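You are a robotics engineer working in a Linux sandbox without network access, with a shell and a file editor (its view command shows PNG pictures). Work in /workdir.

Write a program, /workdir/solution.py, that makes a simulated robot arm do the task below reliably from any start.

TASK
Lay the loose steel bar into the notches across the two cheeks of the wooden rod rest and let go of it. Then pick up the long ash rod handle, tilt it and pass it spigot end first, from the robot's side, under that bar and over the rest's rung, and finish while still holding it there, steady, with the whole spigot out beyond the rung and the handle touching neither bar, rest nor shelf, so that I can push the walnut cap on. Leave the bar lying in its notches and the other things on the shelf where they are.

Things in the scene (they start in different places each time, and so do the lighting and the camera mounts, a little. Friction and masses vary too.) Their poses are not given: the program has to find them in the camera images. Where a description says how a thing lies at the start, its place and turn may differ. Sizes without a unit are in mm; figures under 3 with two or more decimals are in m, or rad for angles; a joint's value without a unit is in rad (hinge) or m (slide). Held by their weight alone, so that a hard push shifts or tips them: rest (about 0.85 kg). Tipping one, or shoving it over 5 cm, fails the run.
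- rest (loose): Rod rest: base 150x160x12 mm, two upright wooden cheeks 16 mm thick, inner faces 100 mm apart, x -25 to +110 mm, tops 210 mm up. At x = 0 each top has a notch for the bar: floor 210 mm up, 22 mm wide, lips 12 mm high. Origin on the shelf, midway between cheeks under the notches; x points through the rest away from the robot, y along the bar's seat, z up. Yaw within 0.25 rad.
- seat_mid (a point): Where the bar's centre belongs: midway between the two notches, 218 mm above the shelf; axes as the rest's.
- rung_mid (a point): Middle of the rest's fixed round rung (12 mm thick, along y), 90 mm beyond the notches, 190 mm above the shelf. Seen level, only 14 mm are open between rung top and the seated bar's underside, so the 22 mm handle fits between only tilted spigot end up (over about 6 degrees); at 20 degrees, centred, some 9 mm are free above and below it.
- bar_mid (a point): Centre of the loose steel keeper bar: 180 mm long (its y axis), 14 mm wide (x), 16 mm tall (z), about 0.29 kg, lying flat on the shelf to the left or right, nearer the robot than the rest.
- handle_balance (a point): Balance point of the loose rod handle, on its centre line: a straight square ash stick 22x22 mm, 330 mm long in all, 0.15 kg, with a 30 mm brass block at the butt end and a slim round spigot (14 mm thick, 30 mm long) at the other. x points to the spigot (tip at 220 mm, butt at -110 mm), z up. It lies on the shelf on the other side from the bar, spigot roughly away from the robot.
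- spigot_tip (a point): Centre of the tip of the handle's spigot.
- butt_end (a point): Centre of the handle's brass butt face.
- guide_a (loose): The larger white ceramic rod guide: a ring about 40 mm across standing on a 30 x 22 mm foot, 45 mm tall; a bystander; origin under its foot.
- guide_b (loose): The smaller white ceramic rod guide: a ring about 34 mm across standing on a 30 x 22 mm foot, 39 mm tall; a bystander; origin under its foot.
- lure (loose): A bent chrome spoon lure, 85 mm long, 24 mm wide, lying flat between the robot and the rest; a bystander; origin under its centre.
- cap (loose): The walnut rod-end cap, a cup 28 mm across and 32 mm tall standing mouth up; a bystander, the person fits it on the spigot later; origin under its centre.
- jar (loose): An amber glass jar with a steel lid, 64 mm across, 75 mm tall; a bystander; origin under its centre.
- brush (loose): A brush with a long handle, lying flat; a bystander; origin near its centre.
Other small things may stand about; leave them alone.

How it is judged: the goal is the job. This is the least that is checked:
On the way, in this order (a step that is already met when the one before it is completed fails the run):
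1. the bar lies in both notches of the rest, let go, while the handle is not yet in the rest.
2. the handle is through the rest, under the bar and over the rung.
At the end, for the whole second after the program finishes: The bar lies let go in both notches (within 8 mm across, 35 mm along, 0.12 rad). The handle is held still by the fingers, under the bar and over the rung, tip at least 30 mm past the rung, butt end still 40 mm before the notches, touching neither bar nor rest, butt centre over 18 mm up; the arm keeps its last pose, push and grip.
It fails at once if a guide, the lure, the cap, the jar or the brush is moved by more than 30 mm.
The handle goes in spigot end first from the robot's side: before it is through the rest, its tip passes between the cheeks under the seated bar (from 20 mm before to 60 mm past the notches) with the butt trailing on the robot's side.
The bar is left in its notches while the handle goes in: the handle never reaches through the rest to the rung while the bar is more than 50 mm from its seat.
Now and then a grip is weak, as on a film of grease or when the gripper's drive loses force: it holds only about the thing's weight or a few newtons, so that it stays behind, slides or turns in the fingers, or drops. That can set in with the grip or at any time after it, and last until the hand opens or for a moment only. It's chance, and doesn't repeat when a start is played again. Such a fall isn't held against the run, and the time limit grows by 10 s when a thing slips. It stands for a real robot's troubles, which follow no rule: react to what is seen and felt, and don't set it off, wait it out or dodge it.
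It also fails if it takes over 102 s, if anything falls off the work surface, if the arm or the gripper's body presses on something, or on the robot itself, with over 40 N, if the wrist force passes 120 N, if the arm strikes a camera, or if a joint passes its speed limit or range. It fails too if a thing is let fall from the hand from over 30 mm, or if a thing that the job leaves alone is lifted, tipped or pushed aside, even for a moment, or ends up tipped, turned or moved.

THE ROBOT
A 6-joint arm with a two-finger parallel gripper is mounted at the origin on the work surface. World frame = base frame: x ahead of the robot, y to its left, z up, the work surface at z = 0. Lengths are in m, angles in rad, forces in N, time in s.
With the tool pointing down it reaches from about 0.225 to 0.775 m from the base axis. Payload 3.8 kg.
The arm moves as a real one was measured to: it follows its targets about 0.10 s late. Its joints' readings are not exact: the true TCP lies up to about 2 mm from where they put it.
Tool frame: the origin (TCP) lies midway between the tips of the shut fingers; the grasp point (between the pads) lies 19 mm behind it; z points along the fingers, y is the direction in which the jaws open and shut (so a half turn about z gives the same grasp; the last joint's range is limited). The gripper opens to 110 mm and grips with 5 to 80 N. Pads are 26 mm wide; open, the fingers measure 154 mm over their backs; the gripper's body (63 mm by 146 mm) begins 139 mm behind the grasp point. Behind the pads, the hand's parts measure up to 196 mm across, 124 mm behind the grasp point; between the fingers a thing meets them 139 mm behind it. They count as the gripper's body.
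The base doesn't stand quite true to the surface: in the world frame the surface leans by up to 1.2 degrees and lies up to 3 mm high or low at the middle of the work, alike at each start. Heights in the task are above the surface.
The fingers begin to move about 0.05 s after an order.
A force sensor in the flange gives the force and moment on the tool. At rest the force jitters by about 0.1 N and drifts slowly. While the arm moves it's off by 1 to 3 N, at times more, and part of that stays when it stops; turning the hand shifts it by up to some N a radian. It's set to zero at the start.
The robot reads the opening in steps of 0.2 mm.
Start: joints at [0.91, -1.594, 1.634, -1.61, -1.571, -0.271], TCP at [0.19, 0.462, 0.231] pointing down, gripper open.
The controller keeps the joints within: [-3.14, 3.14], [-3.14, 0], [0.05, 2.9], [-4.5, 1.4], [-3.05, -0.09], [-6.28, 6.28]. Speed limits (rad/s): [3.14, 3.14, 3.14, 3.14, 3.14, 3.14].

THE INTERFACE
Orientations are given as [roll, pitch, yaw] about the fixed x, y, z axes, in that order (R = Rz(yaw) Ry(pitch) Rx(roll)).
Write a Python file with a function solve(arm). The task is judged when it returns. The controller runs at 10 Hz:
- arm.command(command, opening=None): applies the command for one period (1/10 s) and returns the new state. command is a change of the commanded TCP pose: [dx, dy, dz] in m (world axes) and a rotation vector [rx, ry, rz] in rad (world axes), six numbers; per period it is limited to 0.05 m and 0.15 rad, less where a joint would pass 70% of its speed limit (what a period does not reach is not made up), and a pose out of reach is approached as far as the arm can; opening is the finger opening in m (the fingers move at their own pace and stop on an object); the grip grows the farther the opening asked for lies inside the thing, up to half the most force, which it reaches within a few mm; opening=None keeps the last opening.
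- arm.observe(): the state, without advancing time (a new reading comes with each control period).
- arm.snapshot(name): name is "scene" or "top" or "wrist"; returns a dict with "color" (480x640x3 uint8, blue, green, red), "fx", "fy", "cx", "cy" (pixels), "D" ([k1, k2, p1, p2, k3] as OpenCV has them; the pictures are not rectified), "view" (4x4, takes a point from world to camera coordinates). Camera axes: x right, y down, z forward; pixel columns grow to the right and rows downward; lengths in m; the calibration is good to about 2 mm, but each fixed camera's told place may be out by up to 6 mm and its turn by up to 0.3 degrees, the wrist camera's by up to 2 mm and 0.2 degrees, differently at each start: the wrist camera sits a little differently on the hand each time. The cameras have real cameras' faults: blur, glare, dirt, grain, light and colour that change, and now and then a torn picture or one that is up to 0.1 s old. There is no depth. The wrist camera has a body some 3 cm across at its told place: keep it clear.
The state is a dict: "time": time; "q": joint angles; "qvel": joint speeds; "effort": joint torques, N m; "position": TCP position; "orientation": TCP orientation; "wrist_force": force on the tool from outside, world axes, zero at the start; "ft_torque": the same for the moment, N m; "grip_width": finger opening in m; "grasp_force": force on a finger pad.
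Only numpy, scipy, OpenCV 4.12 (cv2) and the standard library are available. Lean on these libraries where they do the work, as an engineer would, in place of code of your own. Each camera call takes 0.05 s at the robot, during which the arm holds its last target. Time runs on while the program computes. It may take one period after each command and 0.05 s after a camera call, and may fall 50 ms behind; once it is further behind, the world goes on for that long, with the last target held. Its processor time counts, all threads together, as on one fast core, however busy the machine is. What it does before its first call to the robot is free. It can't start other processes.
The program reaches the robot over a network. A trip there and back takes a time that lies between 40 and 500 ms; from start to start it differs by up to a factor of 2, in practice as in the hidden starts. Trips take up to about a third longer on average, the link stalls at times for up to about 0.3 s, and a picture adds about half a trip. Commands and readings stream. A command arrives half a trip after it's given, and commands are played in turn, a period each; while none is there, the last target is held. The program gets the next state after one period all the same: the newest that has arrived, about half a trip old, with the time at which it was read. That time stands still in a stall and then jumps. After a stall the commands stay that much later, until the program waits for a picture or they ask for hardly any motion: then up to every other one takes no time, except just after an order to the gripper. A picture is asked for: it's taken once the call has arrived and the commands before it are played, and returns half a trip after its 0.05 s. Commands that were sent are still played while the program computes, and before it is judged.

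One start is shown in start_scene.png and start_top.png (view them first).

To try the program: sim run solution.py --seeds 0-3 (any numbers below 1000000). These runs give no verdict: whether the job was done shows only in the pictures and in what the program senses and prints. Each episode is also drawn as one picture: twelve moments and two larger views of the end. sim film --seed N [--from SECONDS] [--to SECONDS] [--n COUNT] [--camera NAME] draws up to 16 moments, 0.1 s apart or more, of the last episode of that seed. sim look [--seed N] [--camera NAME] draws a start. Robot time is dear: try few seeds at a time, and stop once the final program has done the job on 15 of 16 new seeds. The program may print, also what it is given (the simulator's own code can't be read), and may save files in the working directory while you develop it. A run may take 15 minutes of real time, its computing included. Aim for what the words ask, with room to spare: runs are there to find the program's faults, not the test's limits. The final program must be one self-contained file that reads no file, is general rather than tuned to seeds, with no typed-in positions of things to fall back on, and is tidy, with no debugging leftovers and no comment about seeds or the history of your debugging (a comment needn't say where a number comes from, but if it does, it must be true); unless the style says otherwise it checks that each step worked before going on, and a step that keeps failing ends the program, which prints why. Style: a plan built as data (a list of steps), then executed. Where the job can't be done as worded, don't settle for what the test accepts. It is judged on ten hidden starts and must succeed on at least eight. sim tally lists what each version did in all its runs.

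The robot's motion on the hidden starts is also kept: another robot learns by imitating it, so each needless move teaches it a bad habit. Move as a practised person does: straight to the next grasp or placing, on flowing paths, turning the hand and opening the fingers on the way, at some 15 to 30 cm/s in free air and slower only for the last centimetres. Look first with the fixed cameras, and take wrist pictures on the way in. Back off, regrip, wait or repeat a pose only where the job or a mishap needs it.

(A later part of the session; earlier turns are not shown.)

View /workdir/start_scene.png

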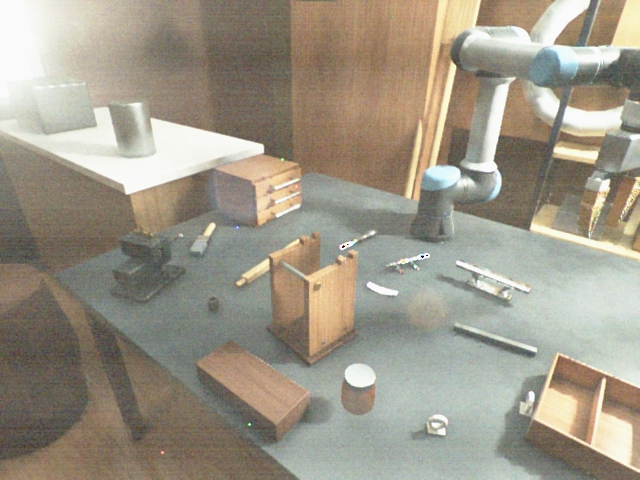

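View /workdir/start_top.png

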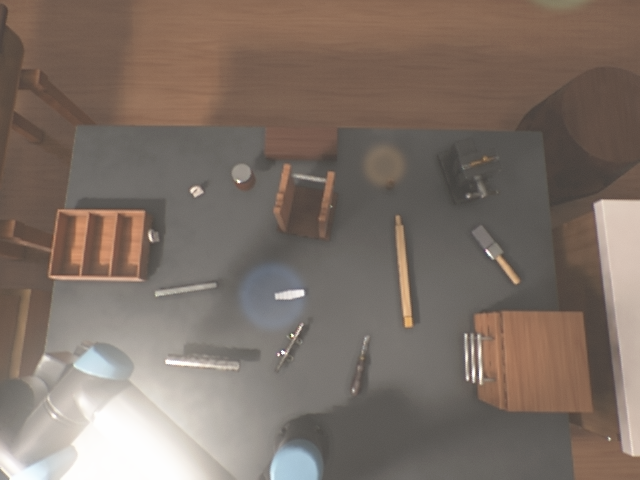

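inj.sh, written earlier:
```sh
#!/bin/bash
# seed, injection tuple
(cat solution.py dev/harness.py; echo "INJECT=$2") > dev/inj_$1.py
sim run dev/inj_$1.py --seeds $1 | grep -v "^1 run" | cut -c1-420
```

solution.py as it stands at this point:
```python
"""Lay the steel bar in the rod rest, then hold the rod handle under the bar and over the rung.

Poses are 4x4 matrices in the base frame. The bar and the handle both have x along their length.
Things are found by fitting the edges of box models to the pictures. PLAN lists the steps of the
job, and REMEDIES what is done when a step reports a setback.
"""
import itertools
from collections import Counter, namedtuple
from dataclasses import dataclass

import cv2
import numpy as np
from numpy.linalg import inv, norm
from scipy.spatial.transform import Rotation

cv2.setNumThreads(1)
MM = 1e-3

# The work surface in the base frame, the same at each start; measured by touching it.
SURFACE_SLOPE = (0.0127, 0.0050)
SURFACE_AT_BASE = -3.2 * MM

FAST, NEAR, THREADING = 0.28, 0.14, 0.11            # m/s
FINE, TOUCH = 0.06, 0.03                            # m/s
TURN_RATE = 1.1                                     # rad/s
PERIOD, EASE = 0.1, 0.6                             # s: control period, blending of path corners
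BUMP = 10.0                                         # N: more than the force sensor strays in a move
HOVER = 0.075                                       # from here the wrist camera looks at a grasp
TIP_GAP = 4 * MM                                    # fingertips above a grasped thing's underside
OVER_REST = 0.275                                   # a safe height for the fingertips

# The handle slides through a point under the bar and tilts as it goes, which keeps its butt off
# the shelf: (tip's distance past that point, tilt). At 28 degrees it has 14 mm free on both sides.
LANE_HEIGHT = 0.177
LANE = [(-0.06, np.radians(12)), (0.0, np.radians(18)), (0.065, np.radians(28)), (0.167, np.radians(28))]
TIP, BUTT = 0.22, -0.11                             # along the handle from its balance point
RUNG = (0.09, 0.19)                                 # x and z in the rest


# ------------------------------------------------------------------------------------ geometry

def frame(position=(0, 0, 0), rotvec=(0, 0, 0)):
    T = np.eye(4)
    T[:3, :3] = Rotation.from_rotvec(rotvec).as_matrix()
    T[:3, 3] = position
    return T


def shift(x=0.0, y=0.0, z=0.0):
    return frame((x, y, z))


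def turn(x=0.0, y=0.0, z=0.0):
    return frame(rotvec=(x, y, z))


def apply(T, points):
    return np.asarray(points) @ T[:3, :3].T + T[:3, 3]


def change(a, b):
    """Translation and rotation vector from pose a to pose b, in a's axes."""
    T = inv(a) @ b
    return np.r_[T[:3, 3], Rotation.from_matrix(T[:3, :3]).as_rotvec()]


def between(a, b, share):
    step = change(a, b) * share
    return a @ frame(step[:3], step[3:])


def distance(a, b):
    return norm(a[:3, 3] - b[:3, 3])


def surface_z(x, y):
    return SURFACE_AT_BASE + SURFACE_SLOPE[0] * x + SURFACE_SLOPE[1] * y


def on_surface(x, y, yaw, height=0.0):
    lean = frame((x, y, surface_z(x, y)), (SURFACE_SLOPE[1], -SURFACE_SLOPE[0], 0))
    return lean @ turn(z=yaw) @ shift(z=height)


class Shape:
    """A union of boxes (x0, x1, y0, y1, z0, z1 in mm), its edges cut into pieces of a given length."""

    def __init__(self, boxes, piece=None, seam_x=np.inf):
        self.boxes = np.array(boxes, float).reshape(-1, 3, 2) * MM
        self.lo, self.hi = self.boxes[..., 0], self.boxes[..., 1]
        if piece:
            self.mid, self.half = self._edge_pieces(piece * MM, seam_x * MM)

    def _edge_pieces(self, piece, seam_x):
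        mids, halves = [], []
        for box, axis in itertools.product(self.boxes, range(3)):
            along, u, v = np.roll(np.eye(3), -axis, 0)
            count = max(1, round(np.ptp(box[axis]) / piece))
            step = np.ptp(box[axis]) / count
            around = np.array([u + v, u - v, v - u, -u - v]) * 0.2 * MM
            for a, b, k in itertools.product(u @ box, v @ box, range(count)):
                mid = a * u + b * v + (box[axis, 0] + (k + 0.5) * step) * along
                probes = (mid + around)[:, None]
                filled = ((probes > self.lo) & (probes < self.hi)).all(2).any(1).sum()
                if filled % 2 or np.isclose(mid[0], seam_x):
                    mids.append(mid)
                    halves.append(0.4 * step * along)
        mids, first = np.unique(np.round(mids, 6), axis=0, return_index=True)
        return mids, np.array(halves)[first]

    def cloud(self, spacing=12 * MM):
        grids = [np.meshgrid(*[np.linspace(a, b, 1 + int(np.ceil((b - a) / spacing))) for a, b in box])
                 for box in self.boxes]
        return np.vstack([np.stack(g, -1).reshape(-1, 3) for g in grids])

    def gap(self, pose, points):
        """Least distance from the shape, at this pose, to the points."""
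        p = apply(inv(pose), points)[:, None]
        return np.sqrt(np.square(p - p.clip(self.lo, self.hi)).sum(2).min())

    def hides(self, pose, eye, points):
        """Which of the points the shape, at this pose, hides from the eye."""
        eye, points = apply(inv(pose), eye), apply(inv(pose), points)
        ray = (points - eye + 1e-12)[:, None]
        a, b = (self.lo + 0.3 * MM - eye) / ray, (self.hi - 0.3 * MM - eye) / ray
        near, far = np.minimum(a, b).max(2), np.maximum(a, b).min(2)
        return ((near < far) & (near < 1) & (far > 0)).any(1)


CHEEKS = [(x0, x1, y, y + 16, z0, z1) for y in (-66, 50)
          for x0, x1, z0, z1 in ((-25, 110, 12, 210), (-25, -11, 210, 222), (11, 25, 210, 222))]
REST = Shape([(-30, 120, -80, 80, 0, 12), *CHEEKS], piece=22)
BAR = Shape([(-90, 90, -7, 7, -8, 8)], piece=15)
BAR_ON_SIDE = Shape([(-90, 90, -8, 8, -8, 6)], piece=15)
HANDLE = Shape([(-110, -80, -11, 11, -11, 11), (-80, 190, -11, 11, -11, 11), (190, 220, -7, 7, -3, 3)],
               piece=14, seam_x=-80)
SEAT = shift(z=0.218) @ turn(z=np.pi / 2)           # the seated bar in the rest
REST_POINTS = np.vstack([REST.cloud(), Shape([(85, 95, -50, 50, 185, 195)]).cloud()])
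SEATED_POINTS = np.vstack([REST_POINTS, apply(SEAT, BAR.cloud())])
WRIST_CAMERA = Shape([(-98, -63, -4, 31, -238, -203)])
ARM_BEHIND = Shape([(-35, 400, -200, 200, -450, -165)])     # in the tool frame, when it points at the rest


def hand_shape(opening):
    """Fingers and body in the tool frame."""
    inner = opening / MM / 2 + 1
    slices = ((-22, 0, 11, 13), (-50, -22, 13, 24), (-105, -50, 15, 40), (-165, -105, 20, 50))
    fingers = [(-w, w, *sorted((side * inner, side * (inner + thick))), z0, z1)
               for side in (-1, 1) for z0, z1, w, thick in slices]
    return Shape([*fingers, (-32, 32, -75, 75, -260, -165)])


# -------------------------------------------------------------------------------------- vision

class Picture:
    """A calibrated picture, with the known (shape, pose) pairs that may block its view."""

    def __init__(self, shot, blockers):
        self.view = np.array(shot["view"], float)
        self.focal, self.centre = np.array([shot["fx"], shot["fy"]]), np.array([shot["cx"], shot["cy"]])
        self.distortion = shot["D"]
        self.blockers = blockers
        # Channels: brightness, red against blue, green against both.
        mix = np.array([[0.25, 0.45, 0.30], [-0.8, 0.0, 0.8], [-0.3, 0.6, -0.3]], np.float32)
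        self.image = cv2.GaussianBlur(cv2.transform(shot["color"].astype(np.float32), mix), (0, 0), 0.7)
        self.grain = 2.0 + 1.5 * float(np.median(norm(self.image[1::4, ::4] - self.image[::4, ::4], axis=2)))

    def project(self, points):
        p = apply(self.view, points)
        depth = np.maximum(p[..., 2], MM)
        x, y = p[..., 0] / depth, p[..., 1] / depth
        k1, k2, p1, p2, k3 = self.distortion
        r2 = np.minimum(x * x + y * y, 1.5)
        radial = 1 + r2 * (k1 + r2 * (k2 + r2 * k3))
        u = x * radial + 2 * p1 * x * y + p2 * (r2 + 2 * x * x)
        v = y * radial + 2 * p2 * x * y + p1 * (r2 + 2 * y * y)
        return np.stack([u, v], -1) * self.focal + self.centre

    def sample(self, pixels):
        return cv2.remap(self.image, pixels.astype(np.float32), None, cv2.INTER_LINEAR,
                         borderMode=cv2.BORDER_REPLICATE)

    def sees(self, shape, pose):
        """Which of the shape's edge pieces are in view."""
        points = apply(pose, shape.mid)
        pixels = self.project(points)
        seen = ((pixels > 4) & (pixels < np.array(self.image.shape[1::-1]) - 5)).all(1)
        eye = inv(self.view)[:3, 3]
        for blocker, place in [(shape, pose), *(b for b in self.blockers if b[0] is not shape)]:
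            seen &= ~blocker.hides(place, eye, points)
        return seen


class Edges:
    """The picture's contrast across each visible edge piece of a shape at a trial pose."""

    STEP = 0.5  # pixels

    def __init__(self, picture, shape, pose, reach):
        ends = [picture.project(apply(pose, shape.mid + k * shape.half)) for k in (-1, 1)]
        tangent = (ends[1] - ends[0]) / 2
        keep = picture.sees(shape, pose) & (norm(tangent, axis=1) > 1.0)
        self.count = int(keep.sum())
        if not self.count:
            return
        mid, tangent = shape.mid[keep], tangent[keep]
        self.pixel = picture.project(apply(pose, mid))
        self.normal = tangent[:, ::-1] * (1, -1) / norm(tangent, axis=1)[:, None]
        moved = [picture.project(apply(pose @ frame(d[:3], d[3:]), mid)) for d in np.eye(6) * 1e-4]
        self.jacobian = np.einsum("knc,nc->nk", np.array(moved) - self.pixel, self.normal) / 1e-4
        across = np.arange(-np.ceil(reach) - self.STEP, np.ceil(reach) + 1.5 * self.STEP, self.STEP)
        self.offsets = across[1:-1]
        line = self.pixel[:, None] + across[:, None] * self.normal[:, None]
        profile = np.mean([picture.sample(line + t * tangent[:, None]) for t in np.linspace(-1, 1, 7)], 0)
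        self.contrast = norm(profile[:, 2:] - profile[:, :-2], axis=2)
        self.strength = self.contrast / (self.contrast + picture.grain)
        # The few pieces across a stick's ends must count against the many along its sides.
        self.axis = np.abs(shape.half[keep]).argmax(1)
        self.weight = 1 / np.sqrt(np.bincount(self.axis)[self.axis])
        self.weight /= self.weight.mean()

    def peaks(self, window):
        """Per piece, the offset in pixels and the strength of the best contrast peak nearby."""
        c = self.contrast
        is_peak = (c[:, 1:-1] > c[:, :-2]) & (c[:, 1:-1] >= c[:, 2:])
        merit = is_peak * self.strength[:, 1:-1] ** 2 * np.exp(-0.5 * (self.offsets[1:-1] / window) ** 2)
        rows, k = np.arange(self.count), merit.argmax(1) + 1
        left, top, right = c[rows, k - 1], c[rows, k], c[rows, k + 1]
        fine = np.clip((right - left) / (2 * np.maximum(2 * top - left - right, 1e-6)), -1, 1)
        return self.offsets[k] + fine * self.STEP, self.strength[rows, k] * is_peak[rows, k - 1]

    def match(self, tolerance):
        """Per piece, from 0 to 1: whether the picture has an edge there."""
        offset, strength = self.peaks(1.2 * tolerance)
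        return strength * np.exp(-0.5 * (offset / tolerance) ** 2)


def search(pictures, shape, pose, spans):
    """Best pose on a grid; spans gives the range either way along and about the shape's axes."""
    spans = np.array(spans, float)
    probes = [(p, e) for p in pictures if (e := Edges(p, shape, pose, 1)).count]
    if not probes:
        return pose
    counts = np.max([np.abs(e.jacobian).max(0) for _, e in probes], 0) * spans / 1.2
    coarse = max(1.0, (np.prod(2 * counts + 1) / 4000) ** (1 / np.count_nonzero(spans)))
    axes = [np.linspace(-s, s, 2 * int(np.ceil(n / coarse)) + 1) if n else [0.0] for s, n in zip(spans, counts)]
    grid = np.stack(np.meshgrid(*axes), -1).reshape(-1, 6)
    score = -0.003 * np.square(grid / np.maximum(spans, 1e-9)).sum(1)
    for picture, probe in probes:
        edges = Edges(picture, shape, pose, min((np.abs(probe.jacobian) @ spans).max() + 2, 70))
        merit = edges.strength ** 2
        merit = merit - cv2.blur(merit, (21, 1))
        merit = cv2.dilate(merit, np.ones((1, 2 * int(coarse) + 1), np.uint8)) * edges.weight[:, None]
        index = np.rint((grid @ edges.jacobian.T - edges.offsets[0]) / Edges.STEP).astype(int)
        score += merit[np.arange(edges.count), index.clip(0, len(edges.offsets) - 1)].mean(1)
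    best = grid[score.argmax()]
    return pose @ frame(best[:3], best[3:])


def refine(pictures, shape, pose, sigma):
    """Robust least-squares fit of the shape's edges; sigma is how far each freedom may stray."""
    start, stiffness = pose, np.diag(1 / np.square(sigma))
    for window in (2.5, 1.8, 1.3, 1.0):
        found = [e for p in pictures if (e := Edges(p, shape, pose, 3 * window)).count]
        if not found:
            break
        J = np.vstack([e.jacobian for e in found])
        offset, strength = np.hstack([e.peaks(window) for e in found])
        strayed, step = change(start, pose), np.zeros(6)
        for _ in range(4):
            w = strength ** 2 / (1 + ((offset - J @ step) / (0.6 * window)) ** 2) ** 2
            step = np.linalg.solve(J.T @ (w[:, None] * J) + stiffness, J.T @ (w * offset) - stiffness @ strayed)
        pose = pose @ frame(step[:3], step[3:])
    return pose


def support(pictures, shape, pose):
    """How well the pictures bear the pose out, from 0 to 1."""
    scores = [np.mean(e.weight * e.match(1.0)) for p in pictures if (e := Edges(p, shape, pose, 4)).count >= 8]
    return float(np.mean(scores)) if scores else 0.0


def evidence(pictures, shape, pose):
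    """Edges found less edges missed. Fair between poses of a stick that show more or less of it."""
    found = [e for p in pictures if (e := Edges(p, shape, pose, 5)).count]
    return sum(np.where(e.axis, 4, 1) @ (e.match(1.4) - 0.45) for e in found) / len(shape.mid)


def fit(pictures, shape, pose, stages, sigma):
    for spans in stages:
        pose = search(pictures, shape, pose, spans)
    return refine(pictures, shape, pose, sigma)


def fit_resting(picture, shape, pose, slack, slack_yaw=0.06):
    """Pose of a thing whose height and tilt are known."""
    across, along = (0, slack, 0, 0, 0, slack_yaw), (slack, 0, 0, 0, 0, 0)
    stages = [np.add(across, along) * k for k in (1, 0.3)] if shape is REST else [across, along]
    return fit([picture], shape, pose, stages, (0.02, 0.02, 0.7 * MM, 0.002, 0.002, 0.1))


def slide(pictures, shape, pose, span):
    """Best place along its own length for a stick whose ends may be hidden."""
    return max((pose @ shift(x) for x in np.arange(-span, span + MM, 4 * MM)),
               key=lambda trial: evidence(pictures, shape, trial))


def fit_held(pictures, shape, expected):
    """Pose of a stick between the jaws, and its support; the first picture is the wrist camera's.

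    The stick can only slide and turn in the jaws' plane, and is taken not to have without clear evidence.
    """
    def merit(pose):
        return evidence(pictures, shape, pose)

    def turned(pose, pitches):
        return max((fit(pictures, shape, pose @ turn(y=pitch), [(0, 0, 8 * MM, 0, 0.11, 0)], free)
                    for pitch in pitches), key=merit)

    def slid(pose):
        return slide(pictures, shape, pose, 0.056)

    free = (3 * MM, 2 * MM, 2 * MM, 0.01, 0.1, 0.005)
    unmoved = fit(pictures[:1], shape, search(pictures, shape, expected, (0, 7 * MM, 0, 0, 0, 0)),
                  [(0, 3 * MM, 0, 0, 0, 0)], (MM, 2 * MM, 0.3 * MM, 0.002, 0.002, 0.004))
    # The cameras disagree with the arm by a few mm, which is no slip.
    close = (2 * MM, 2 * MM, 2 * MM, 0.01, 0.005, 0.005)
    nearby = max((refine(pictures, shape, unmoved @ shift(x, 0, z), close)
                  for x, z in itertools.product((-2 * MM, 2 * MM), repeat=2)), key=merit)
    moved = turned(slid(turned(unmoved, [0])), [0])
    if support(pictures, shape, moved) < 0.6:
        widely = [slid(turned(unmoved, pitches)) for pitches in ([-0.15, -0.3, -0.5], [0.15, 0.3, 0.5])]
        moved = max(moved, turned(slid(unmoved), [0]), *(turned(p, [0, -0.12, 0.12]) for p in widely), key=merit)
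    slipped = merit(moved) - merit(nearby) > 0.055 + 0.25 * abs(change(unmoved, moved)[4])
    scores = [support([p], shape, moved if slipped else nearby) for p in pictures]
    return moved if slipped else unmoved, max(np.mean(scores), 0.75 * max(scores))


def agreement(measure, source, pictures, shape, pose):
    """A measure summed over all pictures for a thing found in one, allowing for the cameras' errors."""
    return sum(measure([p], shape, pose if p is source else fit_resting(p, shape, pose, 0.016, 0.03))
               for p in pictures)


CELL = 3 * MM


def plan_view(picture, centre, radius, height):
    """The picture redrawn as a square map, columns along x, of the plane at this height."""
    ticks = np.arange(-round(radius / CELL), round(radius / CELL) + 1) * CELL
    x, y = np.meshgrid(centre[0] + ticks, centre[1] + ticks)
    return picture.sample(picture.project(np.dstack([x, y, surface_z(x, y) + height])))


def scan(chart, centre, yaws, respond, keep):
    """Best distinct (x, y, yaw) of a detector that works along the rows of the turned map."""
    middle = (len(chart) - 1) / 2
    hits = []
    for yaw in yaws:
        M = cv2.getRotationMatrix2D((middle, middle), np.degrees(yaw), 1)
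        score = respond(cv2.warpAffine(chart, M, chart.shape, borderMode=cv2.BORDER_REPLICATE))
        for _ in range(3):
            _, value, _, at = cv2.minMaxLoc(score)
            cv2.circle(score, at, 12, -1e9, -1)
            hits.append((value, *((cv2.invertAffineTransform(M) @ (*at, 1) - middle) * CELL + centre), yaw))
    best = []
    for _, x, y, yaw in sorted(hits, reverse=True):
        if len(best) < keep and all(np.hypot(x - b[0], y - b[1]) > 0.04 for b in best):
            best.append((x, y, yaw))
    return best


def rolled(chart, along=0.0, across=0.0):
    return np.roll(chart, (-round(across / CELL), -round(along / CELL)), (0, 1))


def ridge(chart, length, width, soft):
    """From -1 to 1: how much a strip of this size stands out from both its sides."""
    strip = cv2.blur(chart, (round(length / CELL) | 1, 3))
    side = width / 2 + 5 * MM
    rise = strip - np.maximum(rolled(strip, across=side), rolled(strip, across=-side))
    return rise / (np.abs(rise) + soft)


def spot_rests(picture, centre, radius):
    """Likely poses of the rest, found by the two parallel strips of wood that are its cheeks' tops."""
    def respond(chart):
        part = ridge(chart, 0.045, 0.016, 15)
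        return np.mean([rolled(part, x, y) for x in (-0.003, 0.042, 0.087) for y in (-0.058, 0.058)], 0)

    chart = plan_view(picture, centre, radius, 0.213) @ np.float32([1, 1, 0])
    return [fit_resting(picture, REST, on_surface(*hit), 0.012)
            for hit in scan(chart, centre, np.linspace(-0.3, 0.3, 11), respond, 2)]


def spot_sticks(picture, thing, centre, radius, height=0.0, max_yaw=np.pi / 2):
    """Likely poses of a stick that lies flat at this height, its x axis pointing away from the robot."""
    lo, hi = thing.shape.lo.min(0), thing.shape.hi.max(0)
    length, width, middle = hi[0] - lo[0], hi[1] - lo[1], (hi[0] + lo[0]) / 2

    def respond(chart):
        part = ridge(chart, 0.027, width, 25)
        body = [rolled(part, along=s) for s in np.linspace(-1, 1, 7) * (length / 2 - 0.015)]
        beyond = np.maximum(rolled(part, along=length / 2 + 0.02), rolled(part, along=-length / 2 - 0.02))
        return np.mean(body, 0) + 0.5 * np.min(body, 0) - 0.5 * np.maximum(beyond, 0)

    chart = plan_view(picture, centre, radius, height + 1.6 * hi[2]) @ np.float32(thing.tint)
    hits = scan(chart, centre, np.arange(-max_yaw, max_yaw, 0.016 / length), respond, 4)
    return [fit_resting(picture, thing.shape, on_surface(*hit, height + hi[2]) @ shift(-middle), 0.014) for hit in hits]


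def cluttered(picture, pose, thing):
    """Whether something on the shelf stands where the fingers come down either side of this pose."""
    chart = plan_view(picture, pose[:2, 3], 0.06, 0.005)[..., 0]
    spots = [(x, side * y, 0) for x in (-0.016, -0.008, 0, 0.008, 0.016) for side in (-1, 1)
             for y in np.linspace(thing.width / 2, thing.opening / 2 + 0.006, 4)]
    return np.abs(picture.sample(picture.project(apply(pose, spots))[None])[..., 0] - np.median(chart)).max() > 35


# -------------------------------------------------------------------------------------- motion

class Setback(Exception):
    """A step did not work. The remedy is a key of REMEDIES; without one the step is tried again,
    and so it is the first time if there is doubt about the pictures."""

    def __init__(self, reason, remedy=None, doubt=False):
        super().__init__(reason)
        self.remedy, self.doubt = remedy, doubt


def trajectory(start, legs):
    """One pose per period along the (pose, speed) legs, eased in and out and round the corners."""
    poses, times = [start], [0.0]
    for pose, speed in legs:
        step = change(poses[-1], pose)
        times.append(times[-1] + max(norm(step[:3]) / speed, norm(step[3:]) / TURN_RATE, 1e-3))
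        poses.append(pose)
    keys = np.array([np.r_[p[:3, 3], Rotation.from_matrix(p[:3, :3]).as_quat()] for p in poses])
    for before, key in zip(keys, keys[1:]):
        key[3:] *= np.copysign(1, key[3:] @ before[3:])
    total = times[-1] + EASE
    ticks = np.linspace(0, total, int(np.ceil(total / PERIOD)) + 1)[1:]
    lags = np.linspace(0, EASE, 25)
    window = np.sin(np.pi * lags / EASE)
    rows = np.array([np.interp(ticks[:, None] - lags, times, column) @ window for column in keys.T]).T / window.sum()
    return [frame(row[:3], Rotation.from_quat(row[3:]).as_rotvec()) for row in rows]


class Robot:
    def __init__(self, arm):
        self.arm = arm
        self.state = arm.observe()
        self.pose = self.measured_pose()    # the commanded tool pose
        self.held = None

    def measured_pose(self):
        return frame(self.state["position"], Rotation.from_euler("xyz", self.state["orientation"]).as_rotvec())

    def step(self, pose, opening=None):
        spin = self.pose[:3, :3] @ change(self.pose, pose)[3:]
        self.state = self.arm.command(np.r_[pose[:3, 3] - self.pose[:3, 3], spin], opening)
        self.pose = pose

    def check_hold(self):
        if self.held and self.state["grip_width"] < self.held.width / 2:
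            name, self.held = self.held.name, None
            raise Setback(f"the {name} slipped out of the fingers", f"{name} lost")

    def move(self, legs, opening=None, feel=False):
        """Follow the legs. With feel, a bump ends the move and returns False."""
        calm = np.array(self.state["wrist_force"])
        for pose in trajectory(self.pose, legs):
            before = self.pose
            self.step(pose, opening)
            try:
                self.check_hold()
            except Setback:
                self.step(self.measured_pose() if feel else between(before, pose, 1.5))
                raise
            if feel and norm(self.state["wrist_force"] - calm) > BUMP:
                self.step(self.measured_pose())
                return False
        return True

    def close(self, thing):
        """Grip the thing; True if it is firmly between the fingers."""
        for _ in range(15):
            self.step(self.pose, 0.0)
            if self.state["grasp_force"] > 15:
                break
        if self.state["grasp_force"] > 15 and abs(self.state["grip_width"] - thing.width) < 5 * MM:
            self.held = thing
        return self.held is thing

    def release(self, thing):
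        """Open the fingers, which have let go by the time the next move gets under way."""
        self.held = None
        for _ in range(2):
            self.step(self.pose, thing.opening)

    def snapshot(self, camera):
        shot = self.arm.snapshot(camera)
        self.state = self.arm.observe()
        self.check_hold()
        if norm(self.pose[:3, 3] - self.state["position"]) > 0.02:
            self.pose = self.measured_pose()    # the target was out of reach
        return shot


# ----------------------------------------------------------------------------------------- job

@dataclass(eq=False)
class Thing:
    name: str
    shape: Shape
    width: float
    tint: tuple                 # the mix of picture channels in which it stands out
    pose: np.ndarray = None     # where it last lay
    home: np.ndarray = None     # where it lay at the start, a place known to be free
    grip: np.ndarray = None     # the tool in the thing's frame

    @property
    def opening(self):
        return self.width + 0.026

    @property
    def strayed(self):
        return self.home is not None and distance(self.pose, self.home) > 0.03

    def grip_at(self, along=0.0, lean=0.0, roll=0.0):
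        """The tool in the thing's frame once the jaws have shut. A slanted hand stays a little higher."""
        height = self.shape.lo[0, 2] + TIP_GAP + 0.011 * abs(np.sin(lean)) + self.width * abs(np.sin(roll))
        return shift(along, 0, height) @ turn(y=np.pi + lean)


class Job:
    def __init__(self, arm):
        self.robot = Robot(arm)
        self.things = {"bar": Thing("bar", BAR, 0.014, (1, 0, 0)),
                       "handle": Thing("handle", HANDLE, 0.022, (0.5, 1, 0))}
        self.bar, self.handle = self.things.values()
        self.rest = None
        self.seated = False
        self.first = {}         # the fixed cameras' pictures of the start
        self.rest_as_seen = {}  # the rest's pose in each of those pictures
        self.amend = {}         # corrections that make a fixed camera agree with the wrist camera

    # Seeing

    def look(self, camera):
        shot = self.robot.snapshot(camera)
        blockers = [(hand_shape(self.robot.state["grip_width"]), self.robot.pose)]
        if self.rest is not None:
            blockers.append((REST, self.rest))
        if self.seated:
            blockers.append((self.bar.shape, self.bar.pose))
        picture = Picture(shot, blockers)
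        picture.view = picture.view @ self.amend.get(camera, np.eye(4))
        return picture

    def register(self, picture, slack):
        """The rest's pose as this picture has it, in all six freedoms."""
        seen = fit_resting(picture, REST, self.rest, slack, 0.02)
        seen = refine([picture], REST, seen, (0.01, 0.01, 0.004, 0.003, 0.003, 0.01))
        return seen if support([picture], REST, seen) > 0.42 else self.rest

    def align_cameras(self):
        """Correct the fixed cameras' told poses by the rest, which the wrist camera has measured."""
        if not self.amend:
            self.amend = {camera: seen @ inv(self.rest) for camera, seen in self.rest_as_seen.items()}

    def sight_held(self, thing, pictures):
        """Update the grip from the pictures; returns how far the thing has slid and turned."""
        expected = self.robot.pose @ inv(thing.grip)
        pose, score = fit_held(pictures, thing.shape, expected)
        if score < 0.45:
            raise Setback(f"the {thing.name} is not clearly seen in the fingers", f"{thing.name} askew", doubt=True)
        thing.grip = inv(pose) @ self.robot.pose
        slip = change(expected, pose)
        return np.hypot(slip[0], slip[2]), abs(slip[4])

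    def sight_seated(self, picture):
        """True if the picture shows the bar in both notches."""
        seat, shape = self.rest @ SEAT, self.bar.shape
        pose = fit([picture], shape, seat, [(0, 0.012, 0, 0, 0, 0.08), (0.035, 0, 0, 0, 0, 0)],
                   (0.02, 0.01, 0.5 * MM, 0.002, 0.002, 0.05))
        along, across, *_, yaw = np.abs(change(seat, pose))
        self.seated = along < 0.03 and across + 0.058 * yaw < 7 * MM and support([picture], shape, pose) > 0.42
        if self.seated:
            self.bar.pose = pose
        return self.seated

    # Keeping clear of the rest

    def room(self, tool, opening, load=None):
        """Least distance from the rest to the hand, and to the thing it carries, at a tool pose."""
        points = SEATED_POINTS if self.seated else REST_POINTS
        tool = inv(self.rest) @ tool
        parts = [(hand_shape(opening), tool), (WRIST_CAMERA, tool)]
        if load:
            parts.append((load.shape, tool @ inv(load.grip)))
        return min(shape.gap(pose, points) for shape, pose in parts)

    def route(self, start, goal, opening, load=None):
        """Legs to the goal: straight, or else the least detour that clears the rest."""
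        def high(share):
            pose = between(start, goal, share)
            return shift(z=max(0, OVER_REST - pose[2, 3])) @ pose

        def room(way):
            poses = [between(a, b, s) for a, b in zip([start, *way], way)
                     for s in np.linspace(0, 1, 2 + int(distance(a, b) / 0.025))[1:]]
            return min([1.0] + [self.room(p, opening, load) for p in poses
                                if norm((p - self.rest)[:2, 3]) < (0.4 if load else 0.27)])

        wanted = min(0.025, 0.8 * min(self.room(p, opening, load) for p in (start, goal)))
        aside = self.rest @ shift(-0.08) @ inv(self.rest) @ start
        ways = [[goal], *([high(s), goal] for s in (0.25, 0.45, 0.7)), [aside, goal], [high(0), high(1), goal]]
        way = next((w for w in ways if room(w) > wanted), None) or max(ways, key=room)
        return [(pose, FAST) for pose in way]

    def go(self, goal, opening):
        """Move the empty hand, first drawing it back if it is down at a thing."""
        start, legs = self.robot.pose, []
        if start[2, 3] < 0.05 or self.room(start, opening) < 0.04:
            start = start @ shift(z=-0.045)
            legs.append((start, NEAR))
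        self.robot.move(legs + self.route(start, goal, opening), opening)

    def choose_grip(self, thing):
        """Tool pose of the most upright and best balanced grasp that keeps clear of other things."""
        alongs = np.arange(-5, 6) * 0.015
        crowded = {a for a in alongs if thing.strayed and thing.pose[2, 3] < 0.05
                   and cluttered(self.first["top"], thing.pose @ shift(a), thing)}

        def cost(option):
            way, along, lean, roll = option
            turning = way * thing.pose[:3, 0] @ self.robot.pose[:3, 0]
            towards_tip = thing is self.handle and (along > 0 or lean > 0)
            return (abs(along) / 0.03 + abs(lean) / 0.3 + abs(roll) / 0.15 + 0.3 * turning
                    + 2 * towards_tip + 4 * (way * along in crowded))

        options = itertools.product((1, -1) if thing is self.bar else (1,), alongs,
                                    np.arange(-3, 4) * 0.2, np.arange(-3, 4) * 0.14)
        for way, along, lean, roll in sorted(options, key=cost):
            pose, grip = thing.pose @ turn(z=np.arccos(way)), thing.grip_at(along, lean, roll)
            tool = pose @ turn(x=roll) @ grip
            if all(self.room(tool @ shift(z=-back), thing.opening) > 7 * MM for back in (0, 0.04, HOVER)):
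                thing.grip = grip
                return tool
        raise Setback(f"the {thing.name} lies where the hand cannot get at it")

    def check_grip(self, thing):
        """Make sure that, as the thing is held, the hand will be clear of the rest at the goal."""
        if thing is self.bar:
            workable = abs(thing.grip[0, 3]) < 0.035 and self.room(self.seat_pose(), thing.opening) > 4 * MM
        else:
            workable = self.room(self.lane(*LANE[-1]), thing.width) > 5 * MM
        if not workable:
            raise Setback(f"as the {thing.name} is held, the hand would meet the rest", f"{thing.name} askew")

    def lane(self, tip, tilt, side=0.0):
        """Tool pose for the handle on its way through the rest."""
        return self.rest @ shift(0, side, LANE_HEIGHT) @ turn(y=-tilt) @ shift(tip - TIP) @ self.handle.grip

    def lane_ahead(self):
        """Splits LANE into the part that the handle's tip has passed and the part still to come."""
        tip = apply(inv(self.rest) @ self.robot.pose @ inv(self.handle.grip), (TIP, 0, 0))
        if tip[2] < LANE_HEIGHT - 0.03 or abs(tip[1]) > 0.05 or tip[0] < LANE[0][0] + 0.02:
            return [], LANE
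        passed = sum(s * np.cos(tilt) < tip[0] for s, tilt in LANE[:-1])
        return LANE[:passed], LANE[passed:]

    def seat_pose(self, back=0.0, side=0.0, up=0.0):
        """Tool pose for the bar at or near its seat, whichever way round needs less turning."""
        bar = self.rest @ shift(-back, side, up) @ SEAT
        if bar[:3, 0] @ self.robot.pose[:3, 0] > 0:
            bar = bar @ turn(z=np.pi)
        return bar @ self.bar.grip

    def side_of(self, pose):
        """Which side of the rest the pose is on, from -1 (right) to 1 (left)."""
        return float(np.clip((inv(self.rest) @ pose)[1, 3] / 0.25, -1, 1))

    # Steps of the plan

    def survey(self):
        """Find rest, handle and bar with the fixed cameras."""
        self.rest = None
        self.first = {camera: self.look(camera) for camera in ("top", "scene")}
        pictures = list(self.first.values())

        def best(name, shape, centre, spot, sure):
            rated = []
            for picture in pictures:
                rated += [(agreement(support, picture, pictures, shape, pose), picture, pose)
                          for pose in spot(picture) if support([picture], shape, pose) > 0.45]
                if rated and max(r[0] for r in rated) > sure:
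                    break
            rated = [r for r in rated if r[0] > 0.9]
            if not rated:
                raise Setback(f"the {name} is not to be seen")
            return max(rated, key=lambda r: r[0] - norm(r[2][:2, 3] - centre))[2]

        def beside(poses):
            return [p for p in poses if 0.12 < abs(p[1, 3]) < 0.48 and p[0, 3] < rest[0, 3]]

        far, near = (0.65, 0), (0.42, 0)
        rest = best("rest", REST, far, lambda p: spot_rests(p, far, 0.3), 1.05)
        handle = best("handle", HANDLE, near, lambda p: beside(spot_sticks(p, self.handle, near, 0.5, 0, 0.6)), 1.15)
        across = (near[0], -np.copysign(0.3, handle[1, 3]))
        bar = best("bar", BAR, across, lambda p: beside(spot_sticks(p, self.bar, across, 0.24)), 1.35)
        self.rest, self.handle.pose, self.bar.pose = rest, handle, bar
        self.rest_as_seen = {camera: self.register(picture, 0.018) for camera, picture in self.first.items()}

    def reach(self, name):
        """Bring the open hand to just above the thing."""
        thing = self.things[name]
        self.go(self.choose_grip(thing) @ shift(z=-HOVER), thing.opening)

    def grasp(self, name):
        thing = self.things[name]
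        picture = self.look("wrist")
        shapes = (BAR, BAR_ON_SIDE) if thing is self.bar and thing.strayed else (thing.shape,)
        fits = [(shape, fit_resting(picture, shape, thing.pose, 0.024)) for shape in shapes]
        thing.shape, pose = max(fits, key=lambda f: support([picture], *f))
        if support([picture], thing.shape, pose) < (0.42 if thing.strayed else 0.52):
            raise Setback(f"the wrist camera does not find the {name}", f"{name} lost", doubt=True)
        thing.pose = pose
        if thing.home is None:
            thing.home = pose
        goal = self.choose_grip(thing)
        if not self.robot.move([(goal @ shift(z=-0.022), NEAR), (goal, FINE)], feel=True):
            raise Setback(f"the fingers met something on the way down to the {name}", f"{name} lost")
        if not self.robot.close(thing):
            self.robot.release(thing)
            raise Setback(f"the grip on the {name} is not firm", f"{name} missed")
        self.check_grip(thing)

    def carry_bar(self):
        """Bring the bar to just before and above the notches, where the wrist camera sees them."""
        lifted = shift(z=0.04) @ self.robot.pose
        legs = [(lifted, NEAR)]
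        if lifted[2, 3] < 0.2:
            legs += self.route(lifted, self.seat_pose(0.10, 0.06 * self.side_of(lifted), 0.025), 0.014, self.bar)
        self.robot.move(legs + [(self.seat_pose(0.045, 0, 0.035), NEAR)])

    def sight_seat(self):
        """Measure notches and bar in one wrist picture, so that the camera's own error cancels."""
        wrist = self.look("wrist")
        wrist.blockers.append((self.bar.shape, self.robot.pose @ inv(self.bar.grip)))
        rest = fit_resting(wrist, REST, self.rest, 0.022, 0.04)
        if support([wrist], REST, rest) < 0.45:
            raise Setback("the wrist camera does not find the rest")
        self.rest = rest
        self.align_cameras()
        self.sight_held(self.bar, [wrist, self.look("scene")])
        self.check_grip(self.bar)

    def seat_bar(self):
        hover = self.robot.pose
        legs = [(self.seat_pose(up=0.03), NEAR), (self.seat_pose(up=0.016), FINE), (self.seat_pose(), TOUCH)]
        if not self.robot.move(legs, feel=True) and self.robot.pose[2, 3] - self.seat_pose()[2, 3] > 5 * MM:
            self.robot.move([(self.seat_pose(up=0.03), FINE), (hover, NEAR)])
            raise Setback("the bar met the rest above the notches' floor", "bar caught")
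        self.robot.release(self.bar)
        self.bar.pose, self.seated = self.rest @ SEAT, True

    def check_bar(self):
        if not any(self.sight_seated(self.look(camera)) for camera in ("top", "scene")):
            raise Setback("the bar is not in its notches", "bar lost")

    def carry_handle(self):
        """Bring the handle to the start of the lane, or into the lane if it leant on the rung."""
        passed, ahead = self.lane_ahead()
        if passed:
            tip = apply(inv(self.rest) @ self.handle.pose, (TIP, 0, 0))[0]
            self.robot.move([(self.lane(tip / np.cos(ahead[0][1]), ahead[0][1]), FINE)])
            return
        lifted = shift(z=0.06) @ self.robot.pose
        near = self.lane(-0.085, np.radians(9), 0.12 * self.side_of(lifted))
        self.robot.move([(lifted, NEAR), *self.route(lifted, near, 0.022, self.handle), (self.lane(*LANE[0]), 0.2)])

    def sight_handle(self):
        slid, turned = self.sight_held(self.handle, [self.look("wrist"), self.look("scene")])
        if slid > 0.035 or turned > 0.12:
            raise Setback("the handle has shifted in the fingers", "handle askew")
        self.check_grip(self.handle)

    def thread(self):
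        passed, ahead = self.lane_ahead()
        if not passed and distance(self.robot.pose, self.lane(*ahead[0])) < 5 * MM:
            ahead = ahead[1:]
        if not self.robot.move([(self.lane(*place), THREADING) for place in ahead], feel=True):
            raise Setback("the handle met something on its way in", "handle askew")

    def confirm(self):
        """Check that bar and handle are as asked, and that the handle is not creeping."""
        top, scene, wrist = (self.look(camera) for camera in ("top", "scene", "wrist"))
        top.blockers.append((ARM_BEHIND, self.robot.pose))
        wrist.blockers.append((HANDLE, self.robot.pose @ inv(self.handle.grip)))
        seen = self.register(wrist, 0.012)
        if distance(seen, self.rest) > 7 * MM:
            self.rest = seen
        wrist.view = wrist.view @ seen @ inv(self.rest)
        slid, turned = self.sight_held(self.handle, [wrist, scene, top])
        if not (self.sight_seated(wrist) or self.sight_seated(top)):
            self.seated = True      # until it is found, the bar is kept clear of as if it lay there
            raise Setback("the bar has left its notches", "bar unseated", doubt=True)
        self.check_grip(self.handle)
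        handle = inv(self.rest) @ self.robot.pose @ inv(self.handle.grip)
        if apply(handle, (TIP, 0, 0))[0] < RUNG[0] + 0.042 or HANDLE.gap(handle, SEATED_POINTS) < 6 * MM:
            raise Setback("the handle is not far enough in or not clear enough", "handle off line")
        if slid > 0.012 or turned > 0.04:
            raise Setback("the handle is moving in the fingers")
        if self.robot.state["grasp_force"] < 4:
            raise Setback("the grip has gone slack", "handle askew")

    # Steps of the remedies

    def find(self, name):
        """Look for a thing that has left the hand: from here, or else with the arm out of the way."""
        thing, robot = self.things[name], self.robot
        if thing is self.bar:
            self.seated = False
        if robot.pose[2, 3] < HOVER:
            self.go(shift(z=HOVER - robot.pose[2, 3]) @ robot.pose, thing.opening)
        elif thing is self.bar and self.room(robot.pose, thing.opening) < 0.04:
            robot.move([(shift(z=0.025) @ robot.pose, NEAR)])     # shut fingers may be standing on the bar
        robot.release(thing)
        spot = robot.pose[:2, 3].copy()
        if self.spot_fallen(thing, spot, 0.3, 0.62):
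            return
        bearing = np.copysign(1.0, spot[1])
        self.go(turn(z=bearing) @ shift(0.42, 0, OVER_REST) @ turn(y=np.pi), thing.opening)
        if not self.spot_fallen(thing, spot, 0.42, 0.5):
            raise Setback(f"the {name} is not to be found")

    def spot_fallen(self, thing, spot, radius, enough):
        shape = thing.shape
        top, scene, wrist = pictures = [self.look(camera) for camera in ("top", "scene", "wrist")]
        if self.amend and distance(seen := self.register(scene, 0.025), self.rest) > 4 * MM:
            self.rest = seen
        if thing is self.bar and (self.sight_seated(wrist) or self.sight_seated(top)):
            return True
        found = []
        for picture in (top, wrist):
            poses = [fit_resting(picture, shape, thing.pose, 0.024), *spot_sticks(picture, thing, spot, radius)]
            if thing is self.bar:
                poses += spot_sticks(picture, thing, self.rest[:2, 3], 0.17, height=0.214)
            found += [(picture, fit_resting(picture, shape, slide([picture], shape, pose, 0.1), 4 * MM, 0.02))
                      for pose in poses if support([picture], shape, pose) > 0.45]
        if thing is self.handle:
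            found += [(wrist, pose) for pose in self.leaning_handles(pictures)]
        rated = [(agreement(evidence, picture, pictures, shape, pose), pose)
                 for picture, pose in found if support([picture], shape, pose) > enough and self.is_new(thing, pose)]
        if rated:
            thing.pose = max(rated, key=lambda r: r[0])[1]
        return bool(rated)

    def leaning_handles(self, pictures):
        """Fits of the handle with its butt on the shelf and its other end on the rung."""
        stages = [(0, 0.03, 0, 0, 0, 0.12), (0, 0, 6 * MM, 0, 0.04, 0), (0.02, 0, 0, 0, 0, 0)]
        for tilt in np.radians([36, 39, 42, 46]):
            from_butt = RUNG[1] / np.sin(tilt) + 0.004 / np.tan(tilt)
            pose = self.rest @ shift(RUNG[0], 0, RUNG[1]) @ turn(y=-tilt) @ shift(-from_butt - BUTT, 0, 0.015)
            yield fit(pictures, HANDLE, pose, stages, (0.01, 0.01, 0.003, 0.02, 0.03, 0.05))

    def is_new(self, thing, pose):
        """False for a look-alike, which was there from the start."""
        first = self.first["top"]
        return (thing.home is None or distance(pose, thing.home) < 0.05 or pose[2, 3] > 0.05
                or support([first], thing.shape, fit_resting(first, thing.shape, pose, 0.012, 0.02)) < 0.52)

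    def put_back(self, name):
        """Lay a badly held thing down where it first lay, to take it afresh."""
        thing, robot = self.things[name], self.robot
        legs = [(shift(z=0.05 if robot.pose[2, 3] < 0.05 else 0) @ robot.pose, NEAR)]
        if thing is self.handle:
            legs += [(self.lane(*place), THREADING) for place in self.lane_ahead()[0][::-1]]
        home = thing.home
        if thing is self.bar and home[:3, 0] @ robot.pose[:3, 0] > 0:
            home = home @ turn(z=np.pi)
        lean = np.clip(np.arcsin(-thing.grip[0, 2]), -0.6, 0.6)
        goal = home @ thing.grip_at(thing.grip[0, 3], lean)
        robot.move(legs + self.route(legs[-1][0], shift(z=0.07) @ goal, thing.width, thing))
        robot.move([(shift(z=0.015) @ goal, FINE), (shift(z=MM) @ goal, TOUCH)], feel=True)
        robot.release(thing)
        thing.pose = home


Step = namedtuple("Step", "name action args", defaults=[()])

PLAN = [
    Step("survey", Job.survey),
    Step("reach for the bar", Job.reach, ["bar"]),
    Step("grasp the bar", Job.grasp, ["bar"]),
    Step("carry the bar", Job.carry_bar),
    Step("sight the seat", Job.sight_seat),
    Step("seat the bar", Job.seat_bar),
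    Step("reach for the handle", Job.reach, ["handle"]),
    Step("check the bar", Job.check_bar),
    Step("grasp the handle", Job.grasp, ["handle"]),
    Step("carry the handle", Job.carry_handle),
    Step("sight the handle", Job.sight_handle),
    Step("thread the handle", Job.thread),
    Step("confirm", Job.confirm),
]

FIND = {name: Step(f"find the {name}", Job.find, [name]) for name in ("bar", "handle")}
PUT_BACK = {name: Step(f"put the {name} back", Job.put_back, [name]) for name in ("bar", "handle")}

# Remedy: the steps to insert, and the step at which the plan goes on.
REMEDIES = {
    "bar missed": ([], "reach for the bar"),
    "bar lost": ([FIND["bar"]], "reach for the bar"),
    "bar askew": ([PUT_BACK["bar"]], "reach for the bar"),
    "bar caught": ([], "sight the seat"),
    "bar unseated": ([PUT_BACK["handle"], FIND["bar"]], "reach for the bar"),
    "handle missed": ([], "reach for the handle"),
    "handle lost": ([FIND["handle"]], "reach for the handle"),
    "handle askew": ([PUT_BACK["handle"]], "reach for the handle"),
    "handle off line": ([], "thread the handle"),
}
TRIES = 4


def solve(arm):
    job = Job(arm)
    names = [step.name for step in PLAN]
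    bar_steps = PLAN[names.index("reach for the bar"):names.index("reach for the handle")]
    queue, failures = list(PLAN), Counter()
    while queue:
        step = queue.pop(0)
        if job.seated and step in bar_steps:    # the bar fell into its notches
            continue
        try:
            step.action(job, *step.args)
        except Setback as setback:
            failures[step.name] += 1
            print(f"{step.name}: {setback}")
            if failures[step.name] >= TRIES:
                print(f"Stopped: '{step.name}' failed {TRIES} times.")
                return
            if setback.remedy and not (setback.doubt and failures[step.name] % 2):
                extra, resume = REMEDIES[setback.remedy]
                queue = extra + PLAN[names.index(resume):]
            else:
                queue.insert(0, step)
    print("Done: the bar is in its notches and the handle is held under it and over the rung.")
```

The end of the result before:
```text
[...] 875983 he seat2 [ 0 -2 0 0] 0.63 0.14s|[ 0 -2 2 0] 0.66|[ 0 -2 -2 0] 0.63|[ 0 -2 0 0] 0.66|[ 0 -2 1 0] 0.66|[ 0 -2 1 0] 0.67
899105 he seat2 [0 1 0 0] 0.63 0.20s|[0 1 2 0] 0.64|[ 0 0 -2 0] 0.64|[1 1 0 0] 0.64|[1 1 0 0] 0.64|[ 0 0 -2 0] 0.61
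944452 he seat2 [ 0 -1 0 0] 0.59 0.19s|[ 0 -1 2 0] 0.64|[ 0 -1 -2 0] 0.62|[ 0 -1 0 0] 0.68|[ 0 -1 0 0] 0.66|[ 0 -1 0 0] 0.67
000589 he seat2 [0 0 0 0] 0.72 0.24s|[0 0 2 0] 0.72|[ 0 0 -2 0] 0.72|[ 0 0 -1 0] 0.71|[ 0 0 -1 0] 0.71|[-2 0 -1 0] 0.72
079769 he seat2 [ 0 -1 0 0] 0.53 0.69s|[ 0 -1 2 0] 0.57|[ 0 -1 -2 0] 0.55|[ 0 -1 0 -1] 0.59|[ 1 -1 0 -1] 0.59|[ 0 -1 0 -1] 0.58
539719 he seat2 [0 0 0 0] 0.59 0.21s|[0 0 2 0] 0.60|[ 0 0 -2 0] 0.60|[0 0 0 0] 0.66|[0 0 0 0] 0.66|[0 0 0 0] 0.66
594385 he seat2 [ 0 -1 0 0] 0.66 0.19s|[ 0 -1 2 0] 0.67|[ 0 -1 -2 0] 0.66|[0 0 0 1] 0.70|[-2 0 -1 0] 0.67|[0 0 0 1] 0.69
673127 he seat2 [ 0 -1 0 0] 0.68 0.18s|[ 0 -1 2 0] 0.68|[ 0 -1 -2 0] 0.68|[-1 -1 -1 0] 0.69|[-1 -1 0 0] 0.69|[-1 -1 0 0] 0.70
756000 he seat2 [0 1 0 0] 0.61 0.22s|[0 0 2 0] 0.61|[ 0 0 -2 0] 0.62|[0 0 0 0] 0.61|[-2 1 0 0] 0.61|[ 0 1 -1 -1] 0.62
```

```bash
cd /workdir; sed -i 's/> 0.055 + 0.25 \* abs/> 0.035 + 0.25 * abs/' solution.py; export OPENBLAS_NUM_THREADS=1; python3 dev/t6.py > dev/o6.txt;  python3 - <<'E'
import re,numpy as np
for t in('handle','confirm','he seat'):
    R=[[np.array(a.split(),float) for a in re.findall(r'\[(.*?)\]',l)] for l in open('/workdir/dev/o6.txt') if t in l and l[:6] not in('895571','000589','673127')]
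    R=np.array(R); print(t,len(R),'bad',((abs(R[...,0])>12)|(abs(R[...,3])>2)).sum(0),'worst nominal',abs(R[:,:3]).max((0,1)))
E
dev/inj.sh 42 "('seat the bar',1,3,.02)"; dev/inj.sh 48 "('seat the bar',8,3,.02)"; dev/inj.sh 49 "('thread the handle',14,10,.0218)";  dev/inj.sh 50 "('carry the handle',10,10,.0218)"
```

```text
handle 24 bad [ 0  0  0  8  6 10] worst nominal [12.  4.  7.  1.]
confirm 22 bad [0 0 0 0 0 1] worst nominal [0. 4. 2. 0.]
he seat 26 bad [0 0 0 0 0 1] worst nominal [0. 3. 2. 1.]
seed 42: ran (36.25 s, 2.49 s of it while the program computed)
  peaks (forces smoothed over 0.04 s; joint_speed as a share of its limit): {'wrist_N': 4.6, 'joint_speed': 0.38}
  printed:
      held [ 0.3  0.2 -0.3 -0.1  0.4 -0.2] 0.66
    INJECT ('seat the bar', 1, 3, 0.02)
    seat the bar: the bar slipped out of the fingers
    found [563.7   6.   12. ] [ 1.4 -9.9 -0. ] False
      held [-0.   0.2 -0.  -0.  -0.  -0. ] 0.62
      held [ 0.1 -0.8 -0.  -0.   0.   0. ] 0.68
      held [ 0.1  2.5 -0.  -0.  -0.   0. ] 0.70
    Done: the bar is in its notches and the handle is held under it and over the rung.
      tip [147.5   2.5 255.4] gap 13.0 hand 22.2 bar [-0.3 -0.6 -0.1 -0.  -0.   0.3] min grip 0
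       survey 0.0(1.45) reach 0.8(0.03) grasp 3.0(0.06) carry_bar 5.3(0.06) sight_seat 8.0(0.41) seat_bar 8.9(0.01) find 9.8(1.81) reach 11.3(0.07) grasp 13.6(0.08) carry_bar 15.9(0.04) sight_seat 17.9(0.26) seat_bar 18.8(0.03) reach 20.8(0.08) check_bar 23.7(0.03) grasp 24.2(0.09) carry_handle 26.6(0.05) sight_handle 28.9(0.27) thread 30.0(0.04) confirm 32.9(0.70)
    /workdir/data/r_1799218057578.pkl
seed 42 drawn, picture: /workdir/pics/film_55_42.png
seed 48: ran (26.12 s, 1.16 s of it while the program computed)
  peaks (forces smoothed over 0.04 s; joint_speed as a share of its limit): {'wrist_N': 50.62, 'joint_speed': 0.25}
  printed:
      held [-0.2 -0.1 -0.  -0.   0.   0. ] 0.60
    INJECT ('seat the bar', 8, 3, 0.02)
    seat the bar: the bar slipped out of the fingers
    found [628.   33.3 222.9] [-0.2 10.   0.1] True
      held [ 0.  -0.5 -0.  -0.   0.  -0. ] 0.65
      held [ 0.   4.1 -0.  -0.   0.   0. ] 0.68
    Done: the bar is in its notches and the handle is held under it and over the rung.
      tip [147.5   4.2 255.4] gap 13.0 hand 22.3 bar [ 0.7  4.1 -0.1  0.  -0.   0.1] min grip 0
       survey 0.0(0.92) reach 0.5(0.04) grasp 2.6(0.06) carry_bar 5.1(0.06) sight_seat 7.8(0.26) seat_bar 8.5(0.02) find 10.2(0.14) reach 12.1(0.07) check_bar 14.8(0.02) grasp 15.2(0.08) carry_handle 17.2(0.05) sight_handle 19.8(0.28) thread 20.4(0.04) confirm 23.4(0.51)
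    /workdir/data/r_1799218104468.pkl
seed 48 drawn, picture: /workdir/pics/film_56_48.png
seed 49: ran (34.57 s, 2.29 s of it while the program computed)
  peaks (forces smoothed over 0.04 s; joint_speed as a share of its limit): {'wrist_N': 3.75, 'joint_speed': 0.48}
  printed:
      held [-0.2 -1.6 -0.  -0.   0.  -0. ] 0.64
    carry the handle: the handle slipped out of the fingers
    found [412.6 315.2  14.5] [ 9.9 -1.5  0.1] True
      held [ 0.1 -0.5 -0.  -0.   0.   0. ] 0.73
    INJECT ('thread the handle', 14, 10, 0.0218)
      held [-0.1  2.8  0.  -0.   0.   0. ] 0.70
    Done: the bar is in its notches and the handle is held under it and over the rung.
      tip [147.4   2.8 255.4] gap 13.0 hand 22.3 bar [ 0.5 -0.1 -0.1  0.   0.   0.3] min grip 0
       survey 0.0(0.80) reach 0.7(0.07) grasp 4.6(0.06) carry_bar 6.9(0.05) sight_seat 9.3(0.29) seat_bar 10.2(0.03) reach 12.3(0.08) check_bar 15.2(0.03) grasp 15.7(0.08) carry_handle 17.9(0.04) find 18.9(1.82) reach 20.3(0.02) check_bar 22.1(0.02) grasp 22.5(0.10) carry_handle 24.8(0.07) sight_handle 27.7(0.27) thread 28.4(0.04) confirm 31.4(0.63)
    /workdir/data/r_1799218165372.pkl
seed 49 drawn, picture: /workdir/pics/film_57_49.png
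seed 50: ran (24.64 s, 1.49 s of it while the program computed)
  peaks (forces smoothed over 0.04 s; joint_speed as a share of its limit): {'wrist_N': 4.22, 'joint_speed': 0.29}
  printed:
      held [-0.2 -2.  -0.  -0.  -0.  -0. ] 0.56
    INJECT ('carry the handle', 10, 10, 0.0218)
      held [ 0.1 -2.2 -0.  -0.  -0.  -0. ] 0.63
      held [-0.   3.3  0.  -0.   0.   0.1] 0.67
    Done: the bar is in its notches and the handle is held under it and over the rung.
      tip [147.4   3.6 255.4] gap 13.0 hand 21.4 bar [-1.2  0.2 -0.1  0.  -0.   0.3] min grip 2
       survey 0.0(0.59) reach 0.4(0.03) grasp 2.5(0.06) carry_bar 4.6(0.06) sight_seat 7.5(0.78) seat_bar 8.2(0.03) reach 10.6(0.08) check_bar 13.4(0.05) grasp 13.8(0.09) carry_handle 15.9(0.04) sight_handle 18.3(0.33) thread 18.9(0.04) confirm 21.9(0.72)
    /workdir/data/r_1799218207192.pkl
seed 50 drawn, picture: /workdir/pics/film_58_50.png
```

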